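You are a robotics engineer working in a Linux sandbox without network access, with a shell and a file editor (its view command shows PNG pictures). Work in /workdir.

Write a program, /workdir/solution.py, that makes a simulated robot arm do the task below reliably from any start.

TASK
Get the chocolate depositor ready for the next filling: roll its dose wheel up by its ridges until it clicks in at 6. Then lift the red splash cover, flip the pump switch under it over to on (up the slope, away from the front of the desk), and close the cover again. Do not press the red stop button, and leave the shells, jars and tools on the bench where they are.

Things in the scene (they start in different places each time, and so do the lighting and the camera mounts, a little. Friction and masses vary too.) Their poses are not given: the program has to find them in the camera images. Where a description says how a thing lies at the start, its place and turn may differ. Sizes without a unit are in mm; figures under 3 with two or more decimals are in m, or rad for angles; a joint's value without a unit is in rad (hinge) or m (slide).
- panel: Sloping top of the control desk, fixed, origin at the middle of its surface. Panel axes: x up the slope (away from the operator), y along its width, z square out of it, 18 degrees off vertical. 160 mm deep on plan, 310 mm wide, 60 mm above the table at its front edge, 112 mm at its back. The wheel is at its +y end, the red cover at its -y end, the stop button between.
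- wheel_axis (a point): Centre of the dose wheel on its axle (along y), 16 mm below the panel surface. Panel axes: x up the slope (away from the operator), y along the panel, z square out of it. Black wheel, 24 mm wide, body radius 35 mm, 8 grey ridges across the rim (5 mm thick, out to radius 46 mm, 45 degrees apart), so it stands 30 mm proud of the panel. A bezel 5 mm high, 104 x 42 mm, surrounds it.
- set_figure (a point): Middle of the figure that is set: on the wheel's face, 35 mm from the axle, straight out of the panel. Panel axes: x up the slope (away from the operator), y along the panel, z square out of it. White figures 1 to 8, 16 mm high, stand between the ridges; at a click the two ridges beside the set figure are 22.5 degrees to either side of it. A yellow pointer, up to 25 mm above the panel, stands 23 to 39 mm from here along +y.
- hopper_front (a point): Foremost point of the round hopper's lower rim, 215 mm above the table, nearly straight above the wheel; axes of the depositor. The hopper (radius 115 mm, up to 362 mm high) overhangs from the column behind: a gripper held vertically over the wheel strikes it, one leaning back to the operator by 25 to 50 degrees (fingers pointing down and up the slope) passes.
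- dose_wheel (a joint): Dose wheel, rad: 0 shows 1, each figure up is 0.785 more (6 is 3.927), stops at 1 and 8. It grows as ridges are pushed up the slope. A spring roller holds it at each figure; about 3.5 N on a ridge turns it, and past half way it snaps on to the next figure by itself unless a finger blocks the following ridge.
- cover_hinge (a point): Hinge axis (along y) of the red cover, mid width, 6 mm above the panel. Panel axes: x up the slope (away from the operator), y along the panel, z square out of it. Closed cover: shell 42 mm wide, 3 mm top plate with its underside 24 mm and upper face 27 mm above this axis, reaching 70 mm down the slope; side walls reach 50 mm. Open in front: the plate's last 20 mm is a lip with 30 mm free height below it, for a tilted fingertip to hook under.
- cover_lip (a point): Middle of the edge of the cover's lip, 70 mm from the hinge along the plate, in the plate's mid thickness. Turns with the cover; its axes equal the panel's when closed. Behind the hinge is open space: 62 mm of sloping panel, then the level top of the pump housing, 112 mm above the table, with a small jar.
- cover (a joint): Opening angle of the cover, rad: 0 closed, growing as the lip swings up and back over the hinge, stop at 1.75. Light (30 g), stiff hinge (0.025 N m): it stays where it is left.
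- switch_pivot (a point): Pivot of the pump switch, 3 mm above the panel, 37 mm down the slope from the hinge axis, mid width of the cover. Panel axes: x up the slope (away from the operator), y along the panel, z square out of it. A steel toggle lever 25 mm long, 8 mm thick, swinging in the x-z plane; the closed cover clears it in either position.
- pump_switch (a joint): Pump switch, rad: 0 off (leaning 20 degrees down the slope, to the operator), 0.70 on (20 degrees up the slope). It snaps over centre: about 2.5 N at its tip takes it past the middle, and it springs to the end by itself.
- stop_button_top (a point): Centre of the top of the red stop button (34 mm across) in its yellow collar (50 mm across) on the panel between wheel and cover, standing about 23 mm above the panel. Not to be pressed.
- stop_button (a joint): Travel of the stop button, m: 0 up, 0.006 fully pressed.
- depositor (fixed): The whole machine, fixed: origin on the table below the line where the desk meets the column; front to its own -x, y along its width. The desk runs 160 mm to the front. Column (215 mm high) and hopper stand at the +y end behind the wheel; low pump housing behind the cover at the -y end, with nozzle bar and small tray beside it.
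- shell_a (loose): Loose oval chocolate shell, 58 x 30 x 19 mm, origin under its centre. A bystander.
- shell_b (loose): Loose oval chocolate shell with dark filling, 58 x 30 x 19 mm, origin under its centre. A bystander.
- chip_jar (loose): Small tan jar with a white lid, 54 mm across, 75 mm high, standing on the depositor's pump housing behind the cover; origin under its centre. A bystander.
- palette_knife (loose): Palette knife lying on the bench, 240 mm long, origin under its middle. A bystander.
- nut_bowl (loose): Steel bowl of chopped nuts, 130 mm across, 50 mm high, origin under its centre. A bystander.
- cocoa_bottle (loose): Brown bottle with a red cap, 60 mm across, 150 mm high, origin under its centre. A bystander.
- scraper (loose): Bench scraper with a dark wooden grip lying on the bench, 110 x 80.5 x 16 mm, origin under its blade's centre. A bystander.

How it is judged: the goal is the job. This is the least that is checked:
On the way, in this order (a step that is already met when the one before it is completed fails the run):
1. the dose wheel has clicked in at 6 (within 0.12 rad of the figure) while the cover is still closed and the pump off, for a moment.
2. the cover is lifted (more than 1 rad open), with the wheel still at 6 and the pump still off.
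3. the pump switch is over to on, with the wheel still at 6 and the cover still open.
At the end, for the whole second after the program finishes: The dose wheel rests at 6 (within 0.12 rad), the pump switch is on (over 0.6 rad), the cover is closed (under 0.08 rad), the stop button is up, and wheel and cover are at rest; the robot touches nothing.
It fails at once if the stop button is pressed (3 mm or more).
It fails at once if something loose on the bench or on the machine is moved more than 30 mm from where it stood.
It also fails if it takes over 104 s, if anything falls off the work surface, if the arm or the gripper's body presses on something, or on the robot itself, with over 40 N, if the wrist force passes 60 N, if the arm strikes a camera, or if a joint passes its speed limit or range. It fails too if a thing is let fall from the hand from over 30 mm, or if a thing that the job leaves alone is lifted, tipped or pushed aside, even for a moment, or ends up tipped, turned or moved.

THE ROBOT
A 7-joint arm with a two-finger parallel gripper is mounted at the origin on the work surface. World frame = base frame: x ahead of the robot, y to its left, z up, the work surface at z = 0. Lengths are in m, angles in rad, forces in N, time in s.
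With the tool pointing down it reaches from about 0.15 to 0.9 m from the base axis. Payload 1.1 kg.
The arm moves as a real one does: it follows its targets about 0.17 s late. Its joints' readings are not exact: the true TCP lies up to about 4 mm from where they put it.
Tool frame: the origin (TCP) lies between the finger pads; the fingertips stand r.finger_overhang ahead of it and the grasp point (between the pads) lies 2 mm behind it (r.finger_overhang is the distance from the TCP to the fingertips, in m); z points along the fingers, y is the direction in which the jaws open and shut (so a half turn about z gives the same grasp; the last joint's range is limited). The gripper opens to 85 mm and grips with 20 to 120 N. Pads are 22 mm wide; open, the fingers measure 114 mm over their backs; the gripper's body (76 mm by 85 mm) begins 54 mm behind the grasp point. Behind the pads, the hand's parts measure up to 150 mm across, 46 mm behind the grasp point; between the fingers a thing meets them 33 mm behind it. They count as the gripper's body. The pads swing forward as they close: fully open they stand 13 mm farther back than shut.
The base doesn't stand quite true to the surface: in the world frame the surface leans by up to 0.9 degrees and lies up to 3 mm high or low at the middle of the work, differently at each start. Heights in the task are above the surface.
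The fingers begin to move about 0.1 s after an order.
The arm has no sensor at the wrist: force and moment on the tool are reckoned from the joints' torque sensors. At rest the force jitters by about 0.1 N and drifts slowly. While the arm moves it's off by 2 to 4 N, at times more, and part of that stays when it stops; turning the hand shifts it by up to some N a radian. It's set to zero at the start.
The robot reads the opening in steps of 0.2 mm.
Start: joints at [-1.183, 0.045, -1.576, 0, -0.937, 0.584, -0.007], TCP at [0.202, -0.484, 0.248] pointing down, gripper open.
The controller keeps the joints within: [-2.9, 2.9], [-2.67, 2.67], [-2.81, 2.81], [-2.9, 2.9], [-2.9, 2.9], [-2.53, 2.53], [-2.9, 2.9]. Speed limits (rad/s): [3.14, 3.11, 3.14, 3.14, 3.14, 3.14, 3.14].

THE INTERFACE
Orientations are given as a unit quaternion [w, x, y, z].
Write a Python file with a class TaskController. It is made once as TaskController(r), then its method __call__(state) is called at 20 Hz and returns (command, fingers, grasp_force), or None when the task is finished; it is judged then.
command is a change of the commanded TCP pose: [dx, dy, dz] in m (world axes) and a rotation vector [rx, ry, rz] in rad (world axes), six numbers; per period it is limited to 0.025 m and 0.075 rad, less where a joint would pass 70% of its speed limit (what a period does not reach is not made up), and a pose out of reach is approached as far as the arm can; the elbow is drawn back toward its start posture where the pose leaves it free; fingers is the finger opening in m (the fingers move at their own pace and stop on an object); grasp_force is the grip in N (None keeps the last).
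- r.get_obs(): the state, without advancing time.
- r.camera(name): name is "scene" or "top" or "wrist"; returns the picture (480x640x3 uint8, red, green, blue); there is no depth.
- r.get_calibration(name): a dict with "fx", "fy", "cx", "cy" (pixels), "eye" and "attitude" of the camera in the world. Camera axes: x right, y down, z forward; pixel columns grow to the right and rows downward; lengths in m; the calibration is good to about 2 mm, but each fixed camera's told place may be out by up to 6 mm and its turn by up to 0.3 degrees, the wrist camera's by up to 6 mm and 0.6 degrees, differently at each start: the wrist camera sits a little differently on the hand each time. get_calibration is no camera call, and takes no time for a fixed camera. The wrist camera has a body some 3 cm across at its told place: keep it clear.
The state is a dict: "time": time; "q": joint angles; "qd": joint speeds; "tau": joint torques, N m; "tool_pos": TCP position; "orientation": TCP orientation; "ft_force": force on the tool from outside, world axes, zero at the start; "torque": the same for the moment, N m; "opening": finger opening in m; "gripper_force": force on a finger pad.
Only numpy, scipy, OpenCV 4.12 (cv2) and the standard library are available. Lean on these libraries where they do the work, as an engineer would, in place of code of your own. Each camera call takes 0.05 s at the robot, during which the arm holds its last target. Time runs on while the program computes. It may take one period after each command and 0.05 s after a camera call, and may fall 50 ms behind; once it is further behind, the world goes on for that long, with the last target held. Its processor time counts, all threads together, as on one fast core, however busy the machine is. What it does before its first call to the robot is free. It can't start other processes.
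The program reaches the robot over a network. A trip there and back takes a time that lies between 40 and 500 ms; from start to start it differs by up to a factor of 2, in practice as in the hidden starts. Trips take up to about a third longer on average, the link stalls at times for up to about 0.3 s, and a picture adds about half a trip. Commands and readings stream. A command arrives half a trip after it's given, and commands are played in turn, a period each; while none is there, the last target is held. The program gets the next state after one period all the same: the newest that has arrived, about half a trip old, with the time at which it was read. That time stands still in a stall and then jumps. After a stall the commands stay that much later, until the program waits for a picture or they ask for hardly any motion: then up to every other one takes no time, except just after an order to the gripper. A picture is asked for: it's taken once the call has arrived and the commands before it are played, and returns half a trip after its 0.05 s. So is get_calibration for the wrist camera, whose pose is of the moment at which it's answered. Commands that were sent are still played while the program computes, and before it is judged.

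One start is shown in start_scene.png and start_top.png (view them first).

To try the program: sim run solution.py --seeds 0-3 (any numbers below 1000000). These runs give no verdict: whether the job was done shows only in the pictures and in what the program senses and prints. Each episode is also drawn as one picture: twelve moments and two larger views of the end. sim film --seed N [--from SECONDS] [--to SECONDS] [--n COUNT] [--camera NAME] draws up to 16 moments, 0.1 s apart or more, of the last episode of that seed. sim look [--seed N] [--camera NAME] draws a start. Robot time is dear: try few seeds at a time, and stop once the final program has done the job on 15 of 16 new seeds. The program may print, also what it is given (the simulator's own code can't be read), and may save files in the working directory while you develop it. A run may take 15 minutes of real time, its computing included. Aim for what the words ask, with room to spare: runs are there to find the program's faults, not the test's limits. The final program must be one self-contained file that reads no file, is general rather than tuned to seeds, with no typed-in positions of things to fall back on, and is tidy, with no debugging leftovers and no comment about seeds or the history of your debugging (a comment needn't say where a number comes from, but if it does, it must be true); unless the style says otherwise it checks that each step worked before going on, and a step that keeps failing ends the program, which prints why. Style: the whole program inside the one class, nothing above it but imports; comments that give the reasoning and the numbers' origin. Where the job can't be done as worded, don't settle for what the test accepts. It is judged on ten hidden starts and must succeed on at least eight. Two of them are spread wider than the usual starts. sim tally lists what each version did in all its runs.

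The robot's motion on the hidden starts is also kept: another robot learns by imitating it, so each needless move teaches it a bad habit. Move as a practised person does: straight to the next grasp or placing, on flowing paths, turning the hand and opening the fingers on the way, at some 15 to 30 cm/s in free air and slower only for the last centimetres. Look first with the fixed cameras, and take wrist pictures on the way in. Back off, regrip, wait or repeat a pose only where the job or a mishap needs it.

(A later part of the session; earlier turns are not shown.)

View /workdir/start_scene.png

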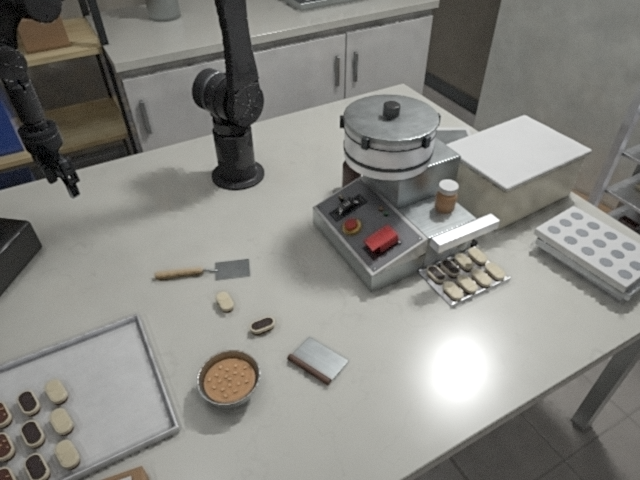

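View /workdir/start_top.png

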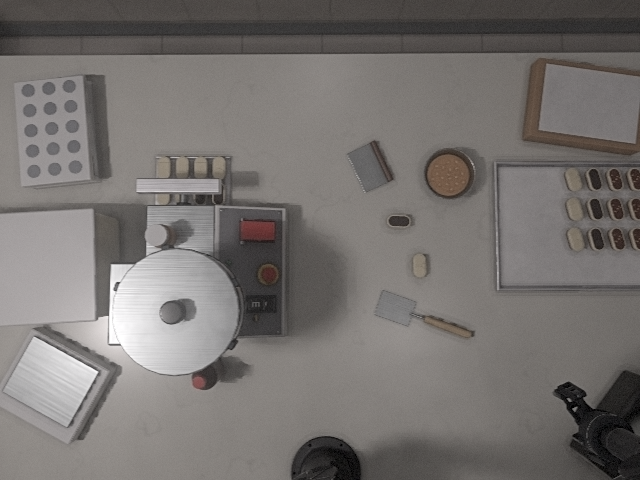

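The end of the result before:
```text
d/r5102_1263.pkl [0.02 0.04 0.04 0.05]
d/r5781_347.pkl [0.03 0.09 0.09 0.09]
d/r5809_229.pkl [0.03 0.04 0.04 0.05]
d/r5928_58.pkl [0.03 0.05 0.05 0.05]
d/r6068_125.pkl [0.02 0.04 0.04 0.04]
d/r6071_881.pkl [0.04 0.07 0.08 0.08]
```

```bash
cd /workdir; sim run solution.py --seeds 1000-1007
```

```text
seed 1000: ran (24.2 s)
  peaks (forces smoothed over 0.04 s; joint_speed as a share of its limit): {'wrist_N': 9.25, 'joint_speed': 0.22}
  printed:
    Done at 22.3 s: wheel at 6, pump on, cover closed.
seed 1001: ran (25.1 s)
  peaks (forces smoothed over 0.04 s; joint_speed as a share of its limit): {'wrist_N': 5.4, 'joint_speed': 0.22}
  printed:
    Done at 23.3 s: wheel at 6, pump on, cover closed.
seed 1002: ran (24.55 s)
  peaks (forces smoothed over 0.04 s; joint_speed as a share of its limit): {'wrist_N': 7.13, 'joint_speed': 0.22}
  printed:
    Done at 22.8 s: wheel at 6, pump on, cover closed.
seed 1003: ran (24.18 s)
  peaks (forces smoothed over 0.04 s; joint_speed as a share of its limit): {'wrist_N': 6.4, 'joint_speed': 0.22}
  printed:
    Done at 22.3 s: wheel at 6, pump on, cover closed.
seed 1004: ran (25.42 s)
  peaks (forces smoothed over 0.04 s; joint_speed as a share of its limit): {'wrist_N': 5.73, 'joint_speed': 0.22}
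  printed:
    Done at 23.4 s: wheel at 6, pump on, cover closed.
seed 1005: ran (25.05 s)
  peaks (forces smoothed over 0.04 s; joint_speed as a share of its limit): {'wrist_N': 7.18, 'joint_speed': 0.2}
  printed:
    Done at 23.3 s: wheel at 6, pump on, cover closed.
seed 1006: ran (24.82 s)
  peaks (forces smoothed over 0.04 s; joint_speed as a share of its limit): {'wrist_N': 7.05, 'joint_speed': 0.21}
  printed:
    Done at 23.0 s: wheel at 6, pump on, cover closed.
seed 1007: ran (24.18 s)
  peaks (forces smoothed over 0.04 s; joint_speed as a share of its limit): {'wrist_N': 7.35, 'joint_speed': 0.19}
  printed:
    Done at 22.3 s: wheel at 6, pump on, cover closed.
seed 1000 drawn, picture: /workdir/pics/film_19_1000.png
seed 1001 drawn, picture: /workdir/pics/film_19_1001.png
seed 1002 drawn, picture: /workdir/pics/film_19_1002.png
seed 1003 drawn, picture: /workdir/pics/film_19_1003.png
seed 1004 drawn, picture: /workdir/pics/film_19_1004.png
seed 1005 drawn, picture: /workdir/pics/film_19_1005.png
seed 1006 drawn, picture: /workdir/pics/film_19_1006.png
seed 1007 drawn, picture: /workdir/pics/film_19_1007.png
8 run
```

```bash
cd /workdir; cat > ver.py <<'E'
import cv2,numpy as np,subprocess,sys,glob
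rows=[]
for a in sys.argv[1:]:
    s,t=a.split(':');t=float(t)-3.4
    f=subprocess.run(f'sim film --seed {s} --from {t:.1f} --to {t+.1:.1f} --n 2 --camera wrist',shell=True,capture_output=True,text=True).stdout.split()[-1]
    w=cv2.imread(f);w=w[:,:w.shape[0]*4//3] ;w=cv2.resize(w,(400,300))
    e=cv2.imread(sorted(glob.glob(f'pics/film_*_{s}.png'))[-1])
    rows.append(np.hstack([w,cv2.resize(e[675:],(800,300))]))
cv2.imwrite('m.png',np.vstack([np.hstack(rows[i:i+2]) for i in range(0,len(rows),2)]))
E
python3 ver.py 1000:22.3 1001:23.3 1002:22.8 1003:22.3 1004:23.4 1005:23.3 1006:23.0 1007:22.3
```

View /workdir/m.png

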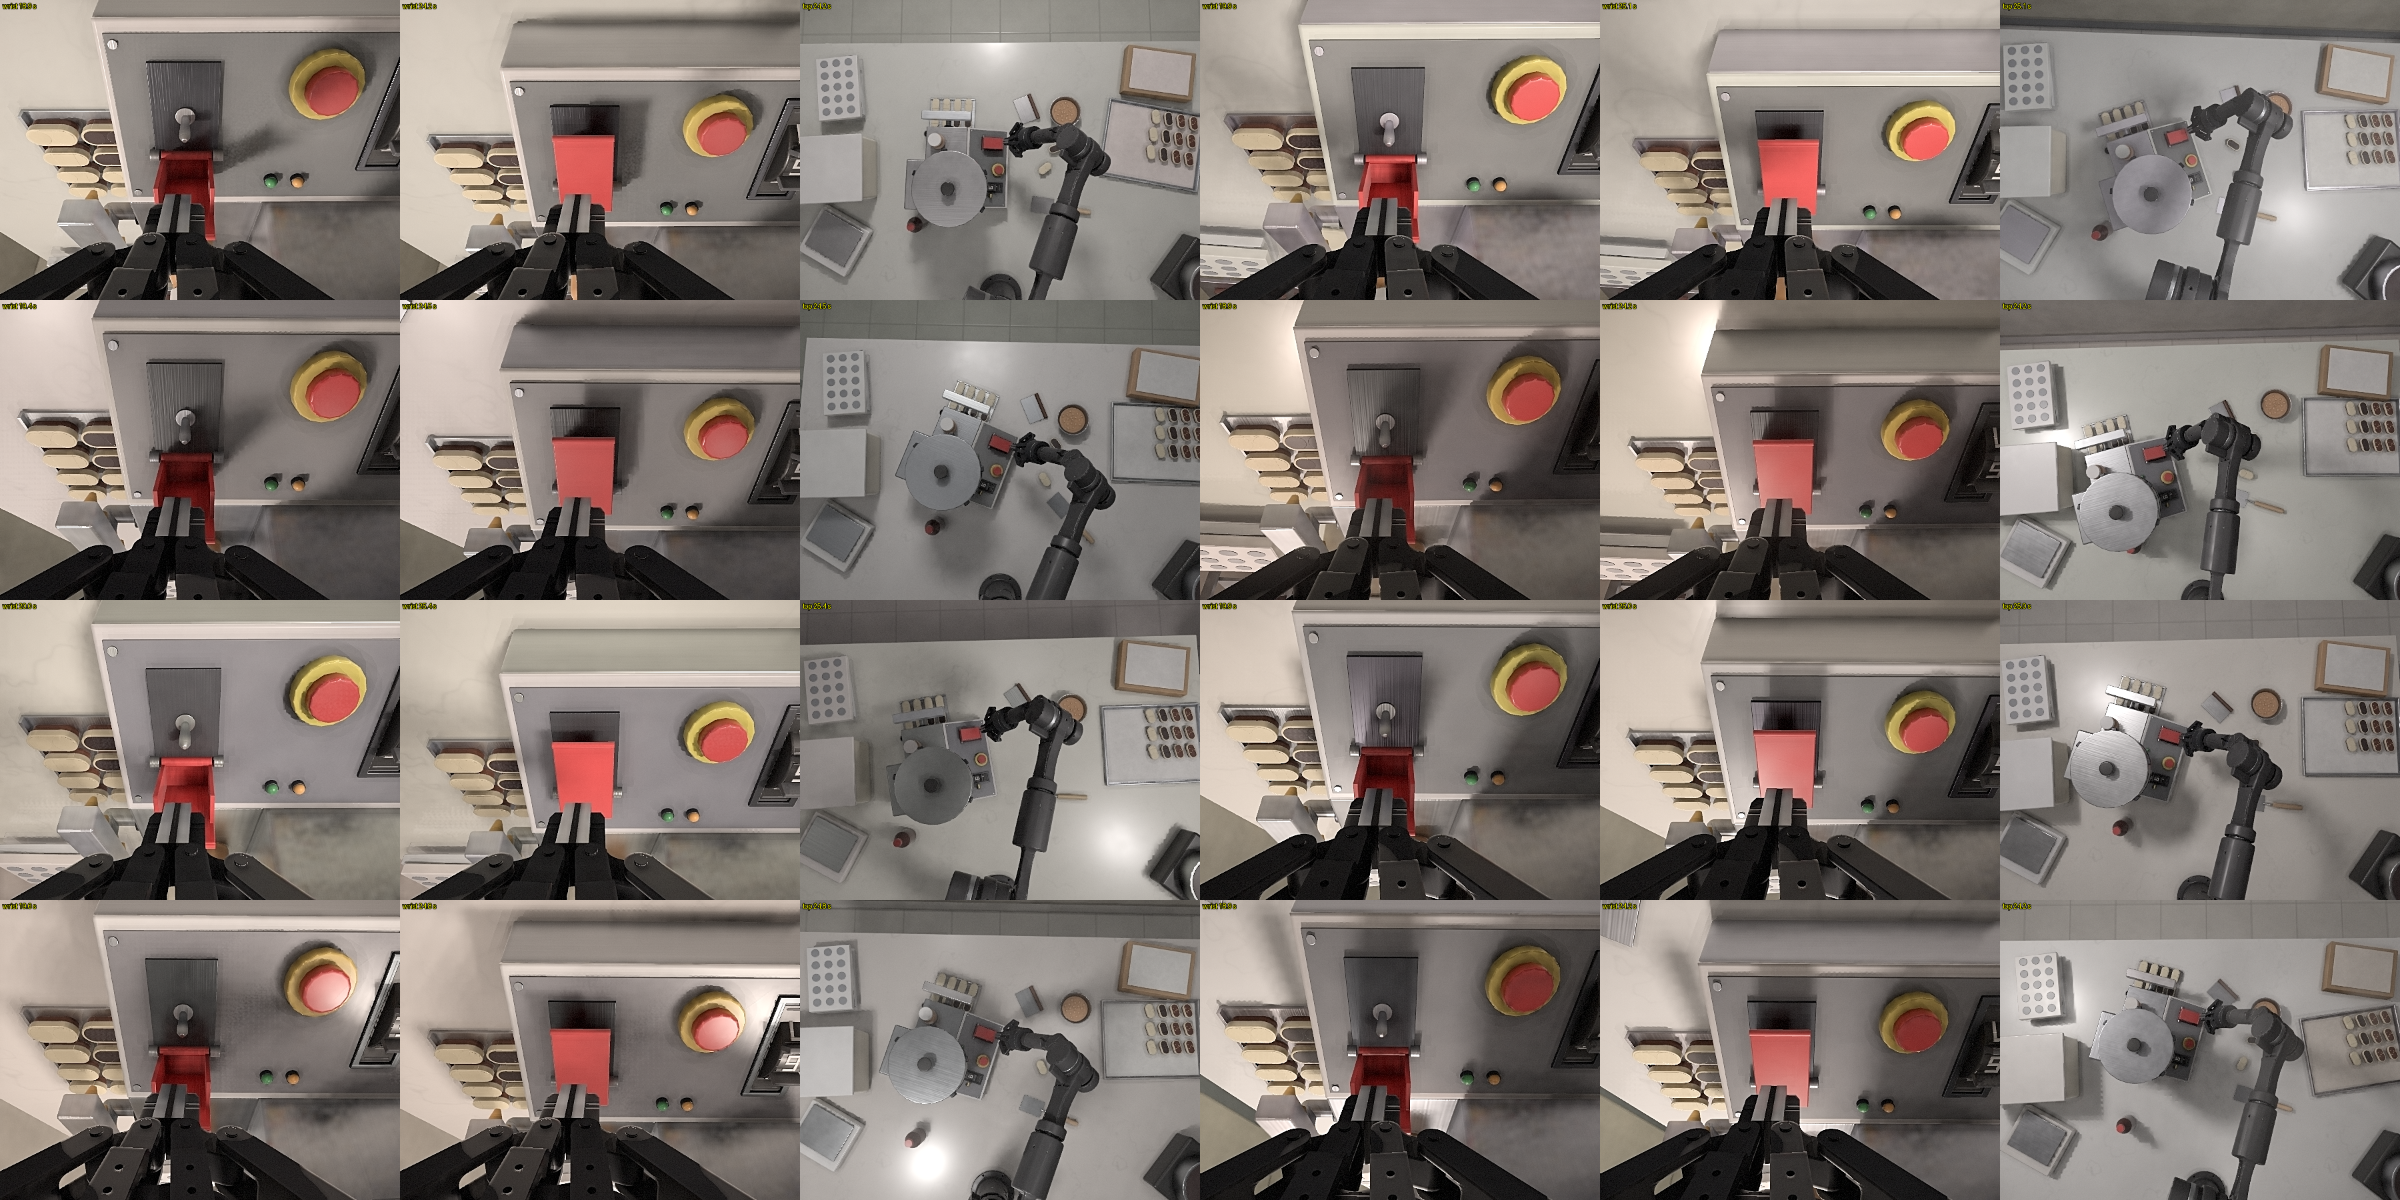

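```bash
cd /workdir; sim run solution.py --seeds 2000-2007 | grep -v -e drawn -e printed | tee b2.txt
A=$(awk '/^seed/{s=$2;sub(":","",s)} /Done/{printf "%s:%s ",s,$3}' b2.txt); python3 ver.py $A
cat > ver2.py <<'E'
import cv2,numpy as np,subprocess,sys
v=[]
for a in sys.argv[1:]:
    s,t=a.split(':');t=float(t)-11.1
    f=subprocess.run(f'sim film --seed {s} --from {t:.1f} --to {t+.1:.1f} --n 2 --camera wrist',shell=True,capture_output=True,text=True).stdout.split()[-1]
    w=cv2.imread(f);w=cv2.resize(w[:,:w.shape[0]*4//3],(400,300))[::-1,::-1].copy();cv2.putText(w,s,(5,20),0,.7,(0,255,255),2);v.append(w)
cv2.imwrite('m2.png',np.vstack([np.hstack(v[i:i+4]) for i in range(0,len(v),4)]))
E
python3 ver2.py 1000:22.3 1001:23.3 1002:22.8 1003:22.3 1004:23.4 1005:23.3 1006:23.0 1007:22.3 $A
```

View /workdir/m.png

View /workdir/m2.png

```text
seed 2000: ran (24.91 s)
  peaks (forces smoothed over 0.04 s; joint_speed as a share of its limit): {'wrist_N': 5.58, 'joint_speed': 0.22}
    Done at 23.2 s: wheel at 6, pump on, cover closed.
seed 2001: ran (21.57 s, 0.05 s of it while the program computed)
  peaks (forces smoothed over 0.04 s; joint_speed as a share of its limit): {'wrist_N': 5.27, 'joint_speed': 0.22}
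    Done at 19.9 s: wheel at 6, pump on, cover closed.
seed 2002: ran (24.76 s)
  peaks (forces smoothed over 0.04 s; joint_speed as a share of its limit): {'wrist_N': 8.52, 'joint_speed': 0.21}
    Done at 23.1 s: wheel at 6, pump on, cover closed.
seed 2003: ran (25.42 s, 0.05 s of it while the program computed)
  peaks (forces smoothed over 0.04 s; joint_speed as a share of its limit): {'wrist_N': 5.13, 'joint_speed': 0.22}
    Done at 23.6 s: wheel at 6, pump on, cover closed.
seed 2004: ran (25.81 s)
  peaks (forces smoothed over 0.04 s; joint_speed as a share of its limit): {'wrist_N': 7.44, 'joint_speed': 0.2}
    Done at 24.0 s: wheel at 6, pump on, cover closed.
seed 2005: ran (21.55 s)
  peaks (forces smoothed over 0.04 s; joint_speed as a share of its limit): {'wrist_N': 7.46, 'joint_speed': 0.21}
    Done at 19.9 s: wheel at 6, pump on, cover closed.
seed 2006: ran (22.29 s)
  peaks (forces smoothed over 0.04 s; joint_speed as a share of its limit): {'wrist_N': 8.3, 'joint_speed': 0.21}
    Done at 20.5 s: wheel at 6, pump on, cover closed.
seed 2007: ran (21.31 s)
  peaks (forces smoothed over 0.04 s; joint_speed as a share of its limit): {'wrist_N': 7.15, 'joint_speed': 0.22}
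    Done at 19.6 s: wheel at 6, pump on, cover closed.
8 run
```

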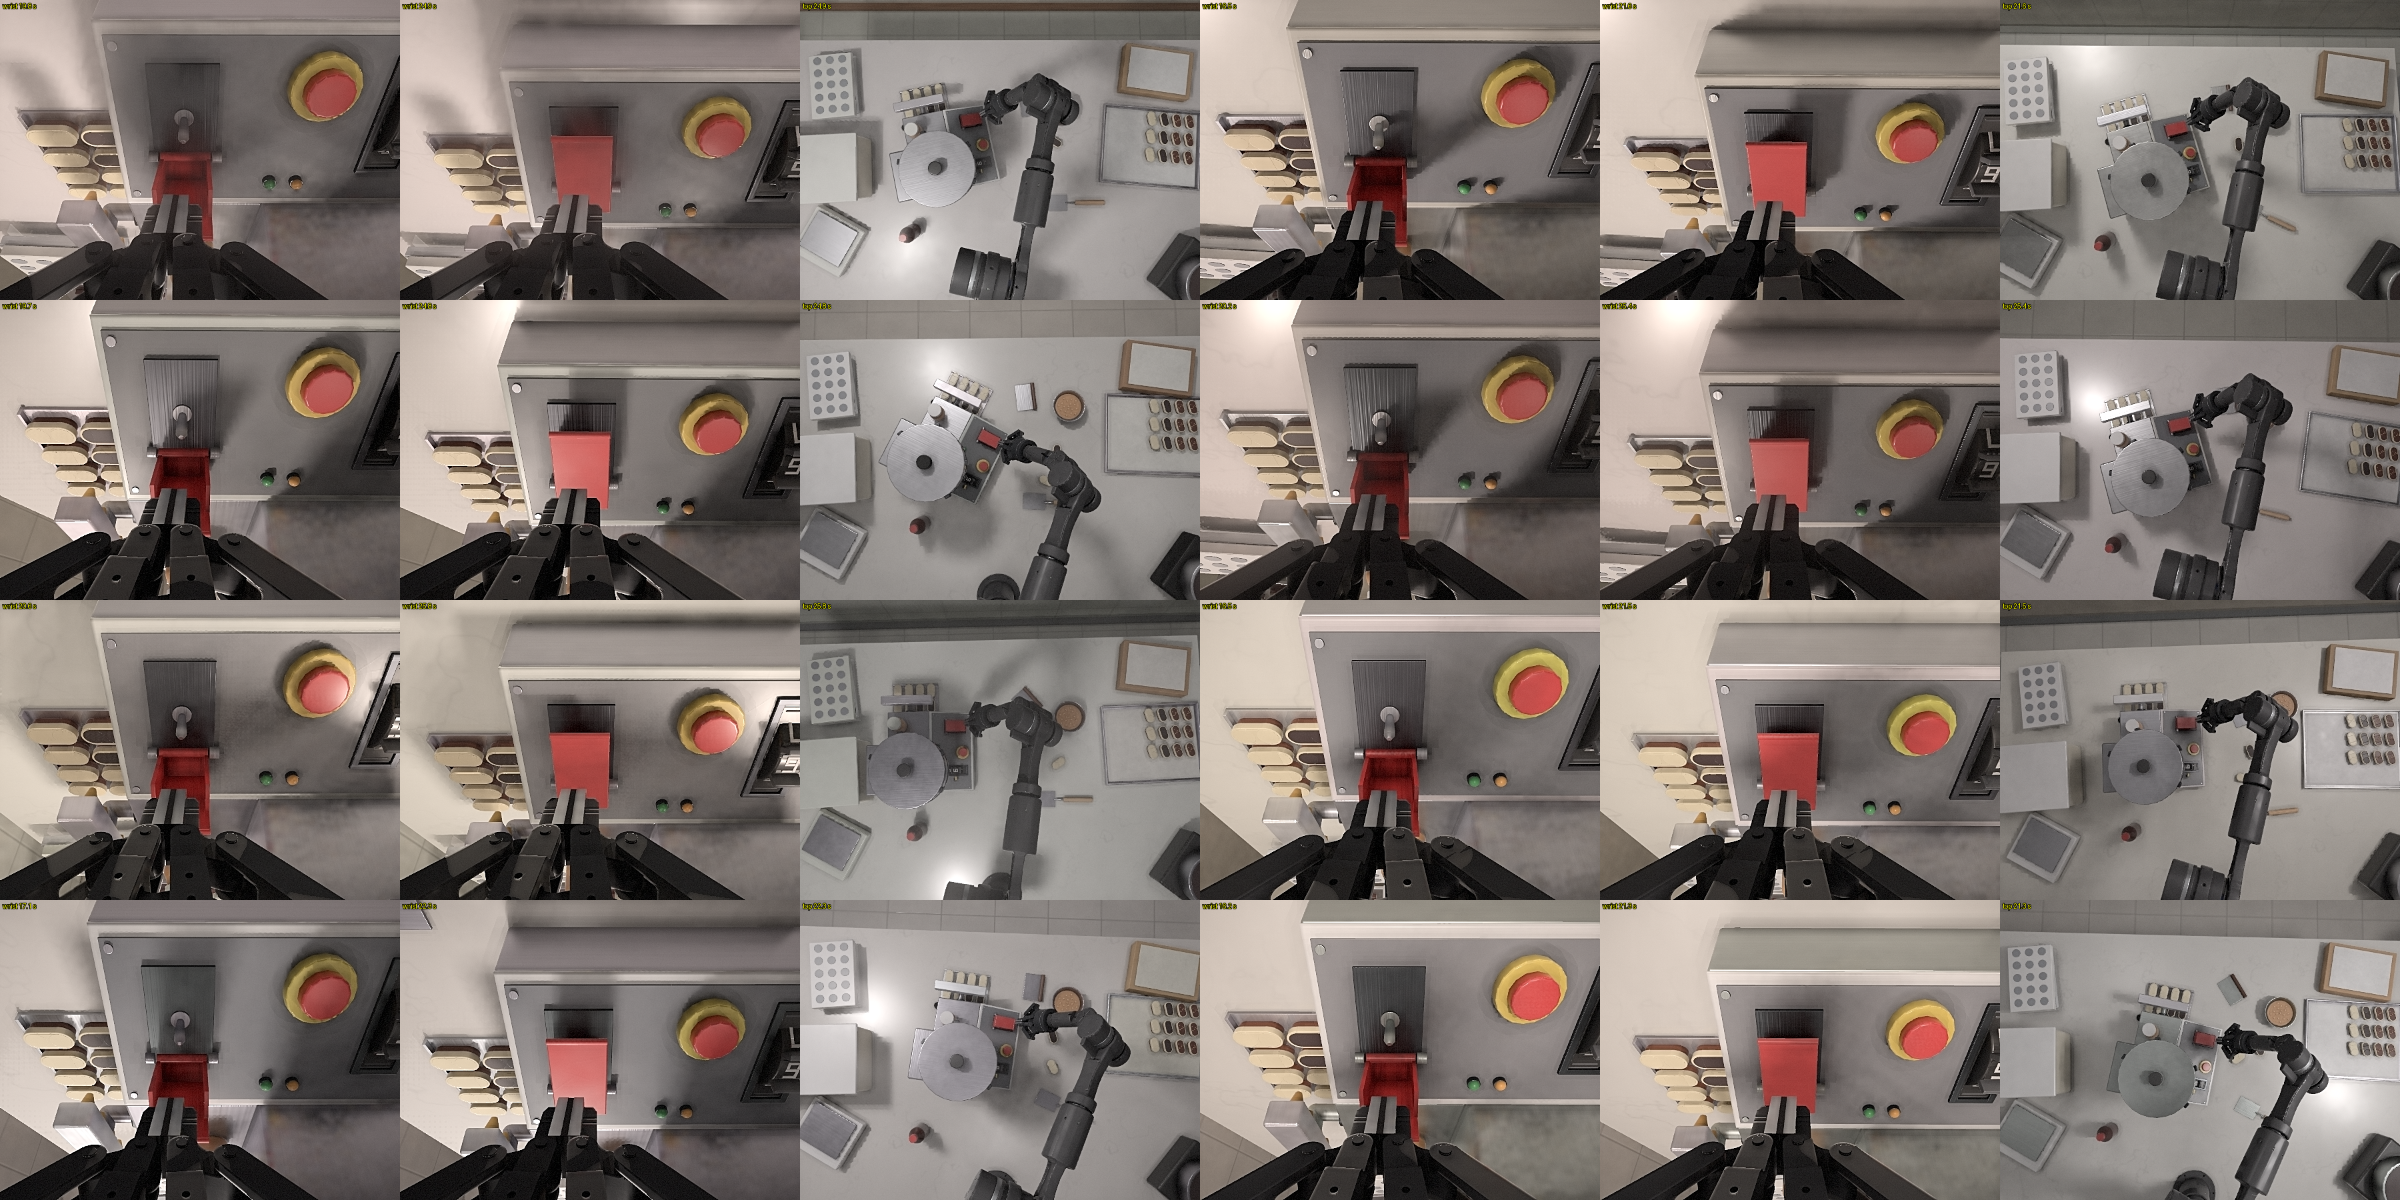

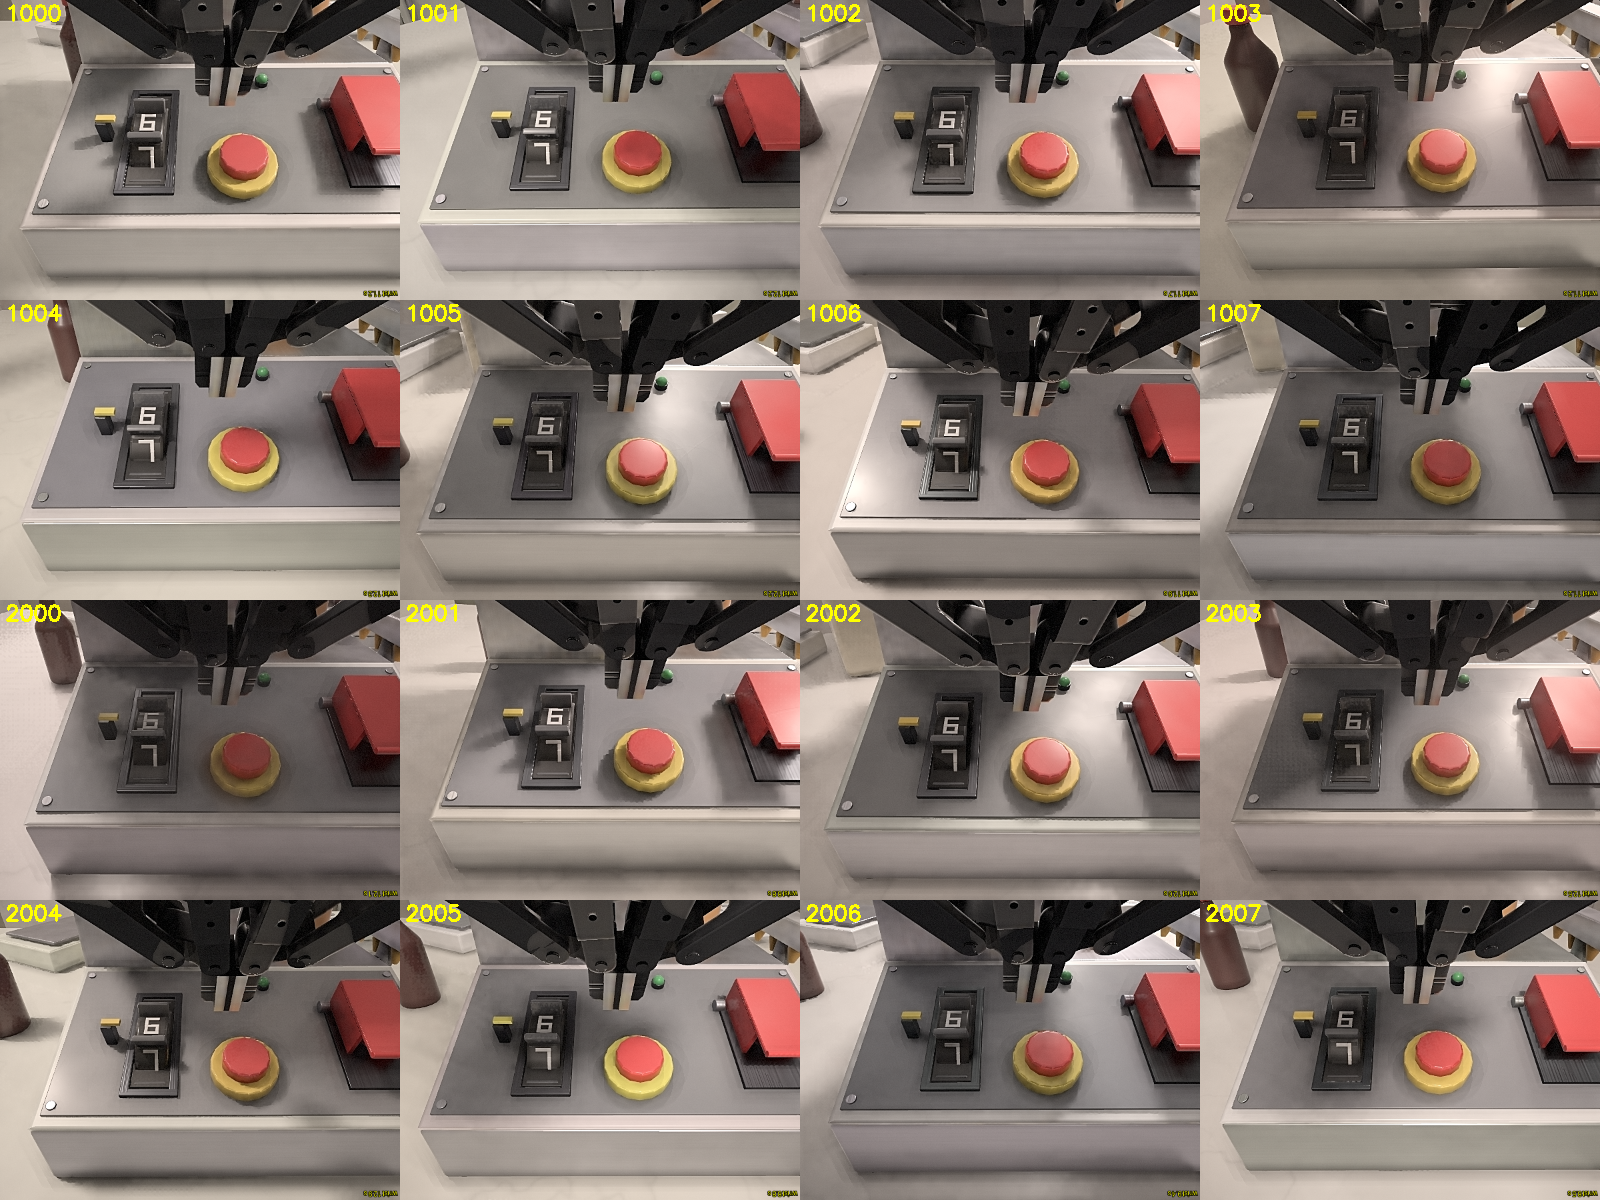

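```bash
cd /workdir; sim tally; grep -n -i -E "seed|debug|pickle|open\(|print" solution.py; wc -l solution.py
```

```text
version 1, probe0.py: 2 runs, on seeds 1-2; peak wrist force 0 N, highest fall 0 mm, largest shift of a thing to be left alone 0 mm
version 2, probe1.py: 3 runs, on seeds 1-3; peak wrist force 1 N, highest fall 0 mm, largest shift of a thing to be left alone 0 mm
version 3, dev.py: 1 runs, on seeds 1; peak wrist force 18 N, highest fall 0 mm, largest shift of a thing to be left alone 0 mm
version 4, dev.py: 4 runs, on seeds 2-3,29,39; peak wrist force 6 N, highest fall 0 mm, largest shift of a thing to be left alone 0 mm
version 5, dev2.py: 1 runs, on seeds 25; peak wrist force 13 N, highest fall 0 mm, largest shift of a thing to be left alone 0 mm
version 6, solution.py as it stands: 16 runs, on seeds 1000-1007,2000-2007; peak wrist force 9 N, highest fall 0 mm, largest shift of a thing to be left alone 0 mm
61:            print(f"Stopped at {state['time']:.1f} s: {why}")
75:        print(f"Done at {self.state['time']:.1f} s: wheel at 6, pump on, cover closed.")
639 solution.py
```

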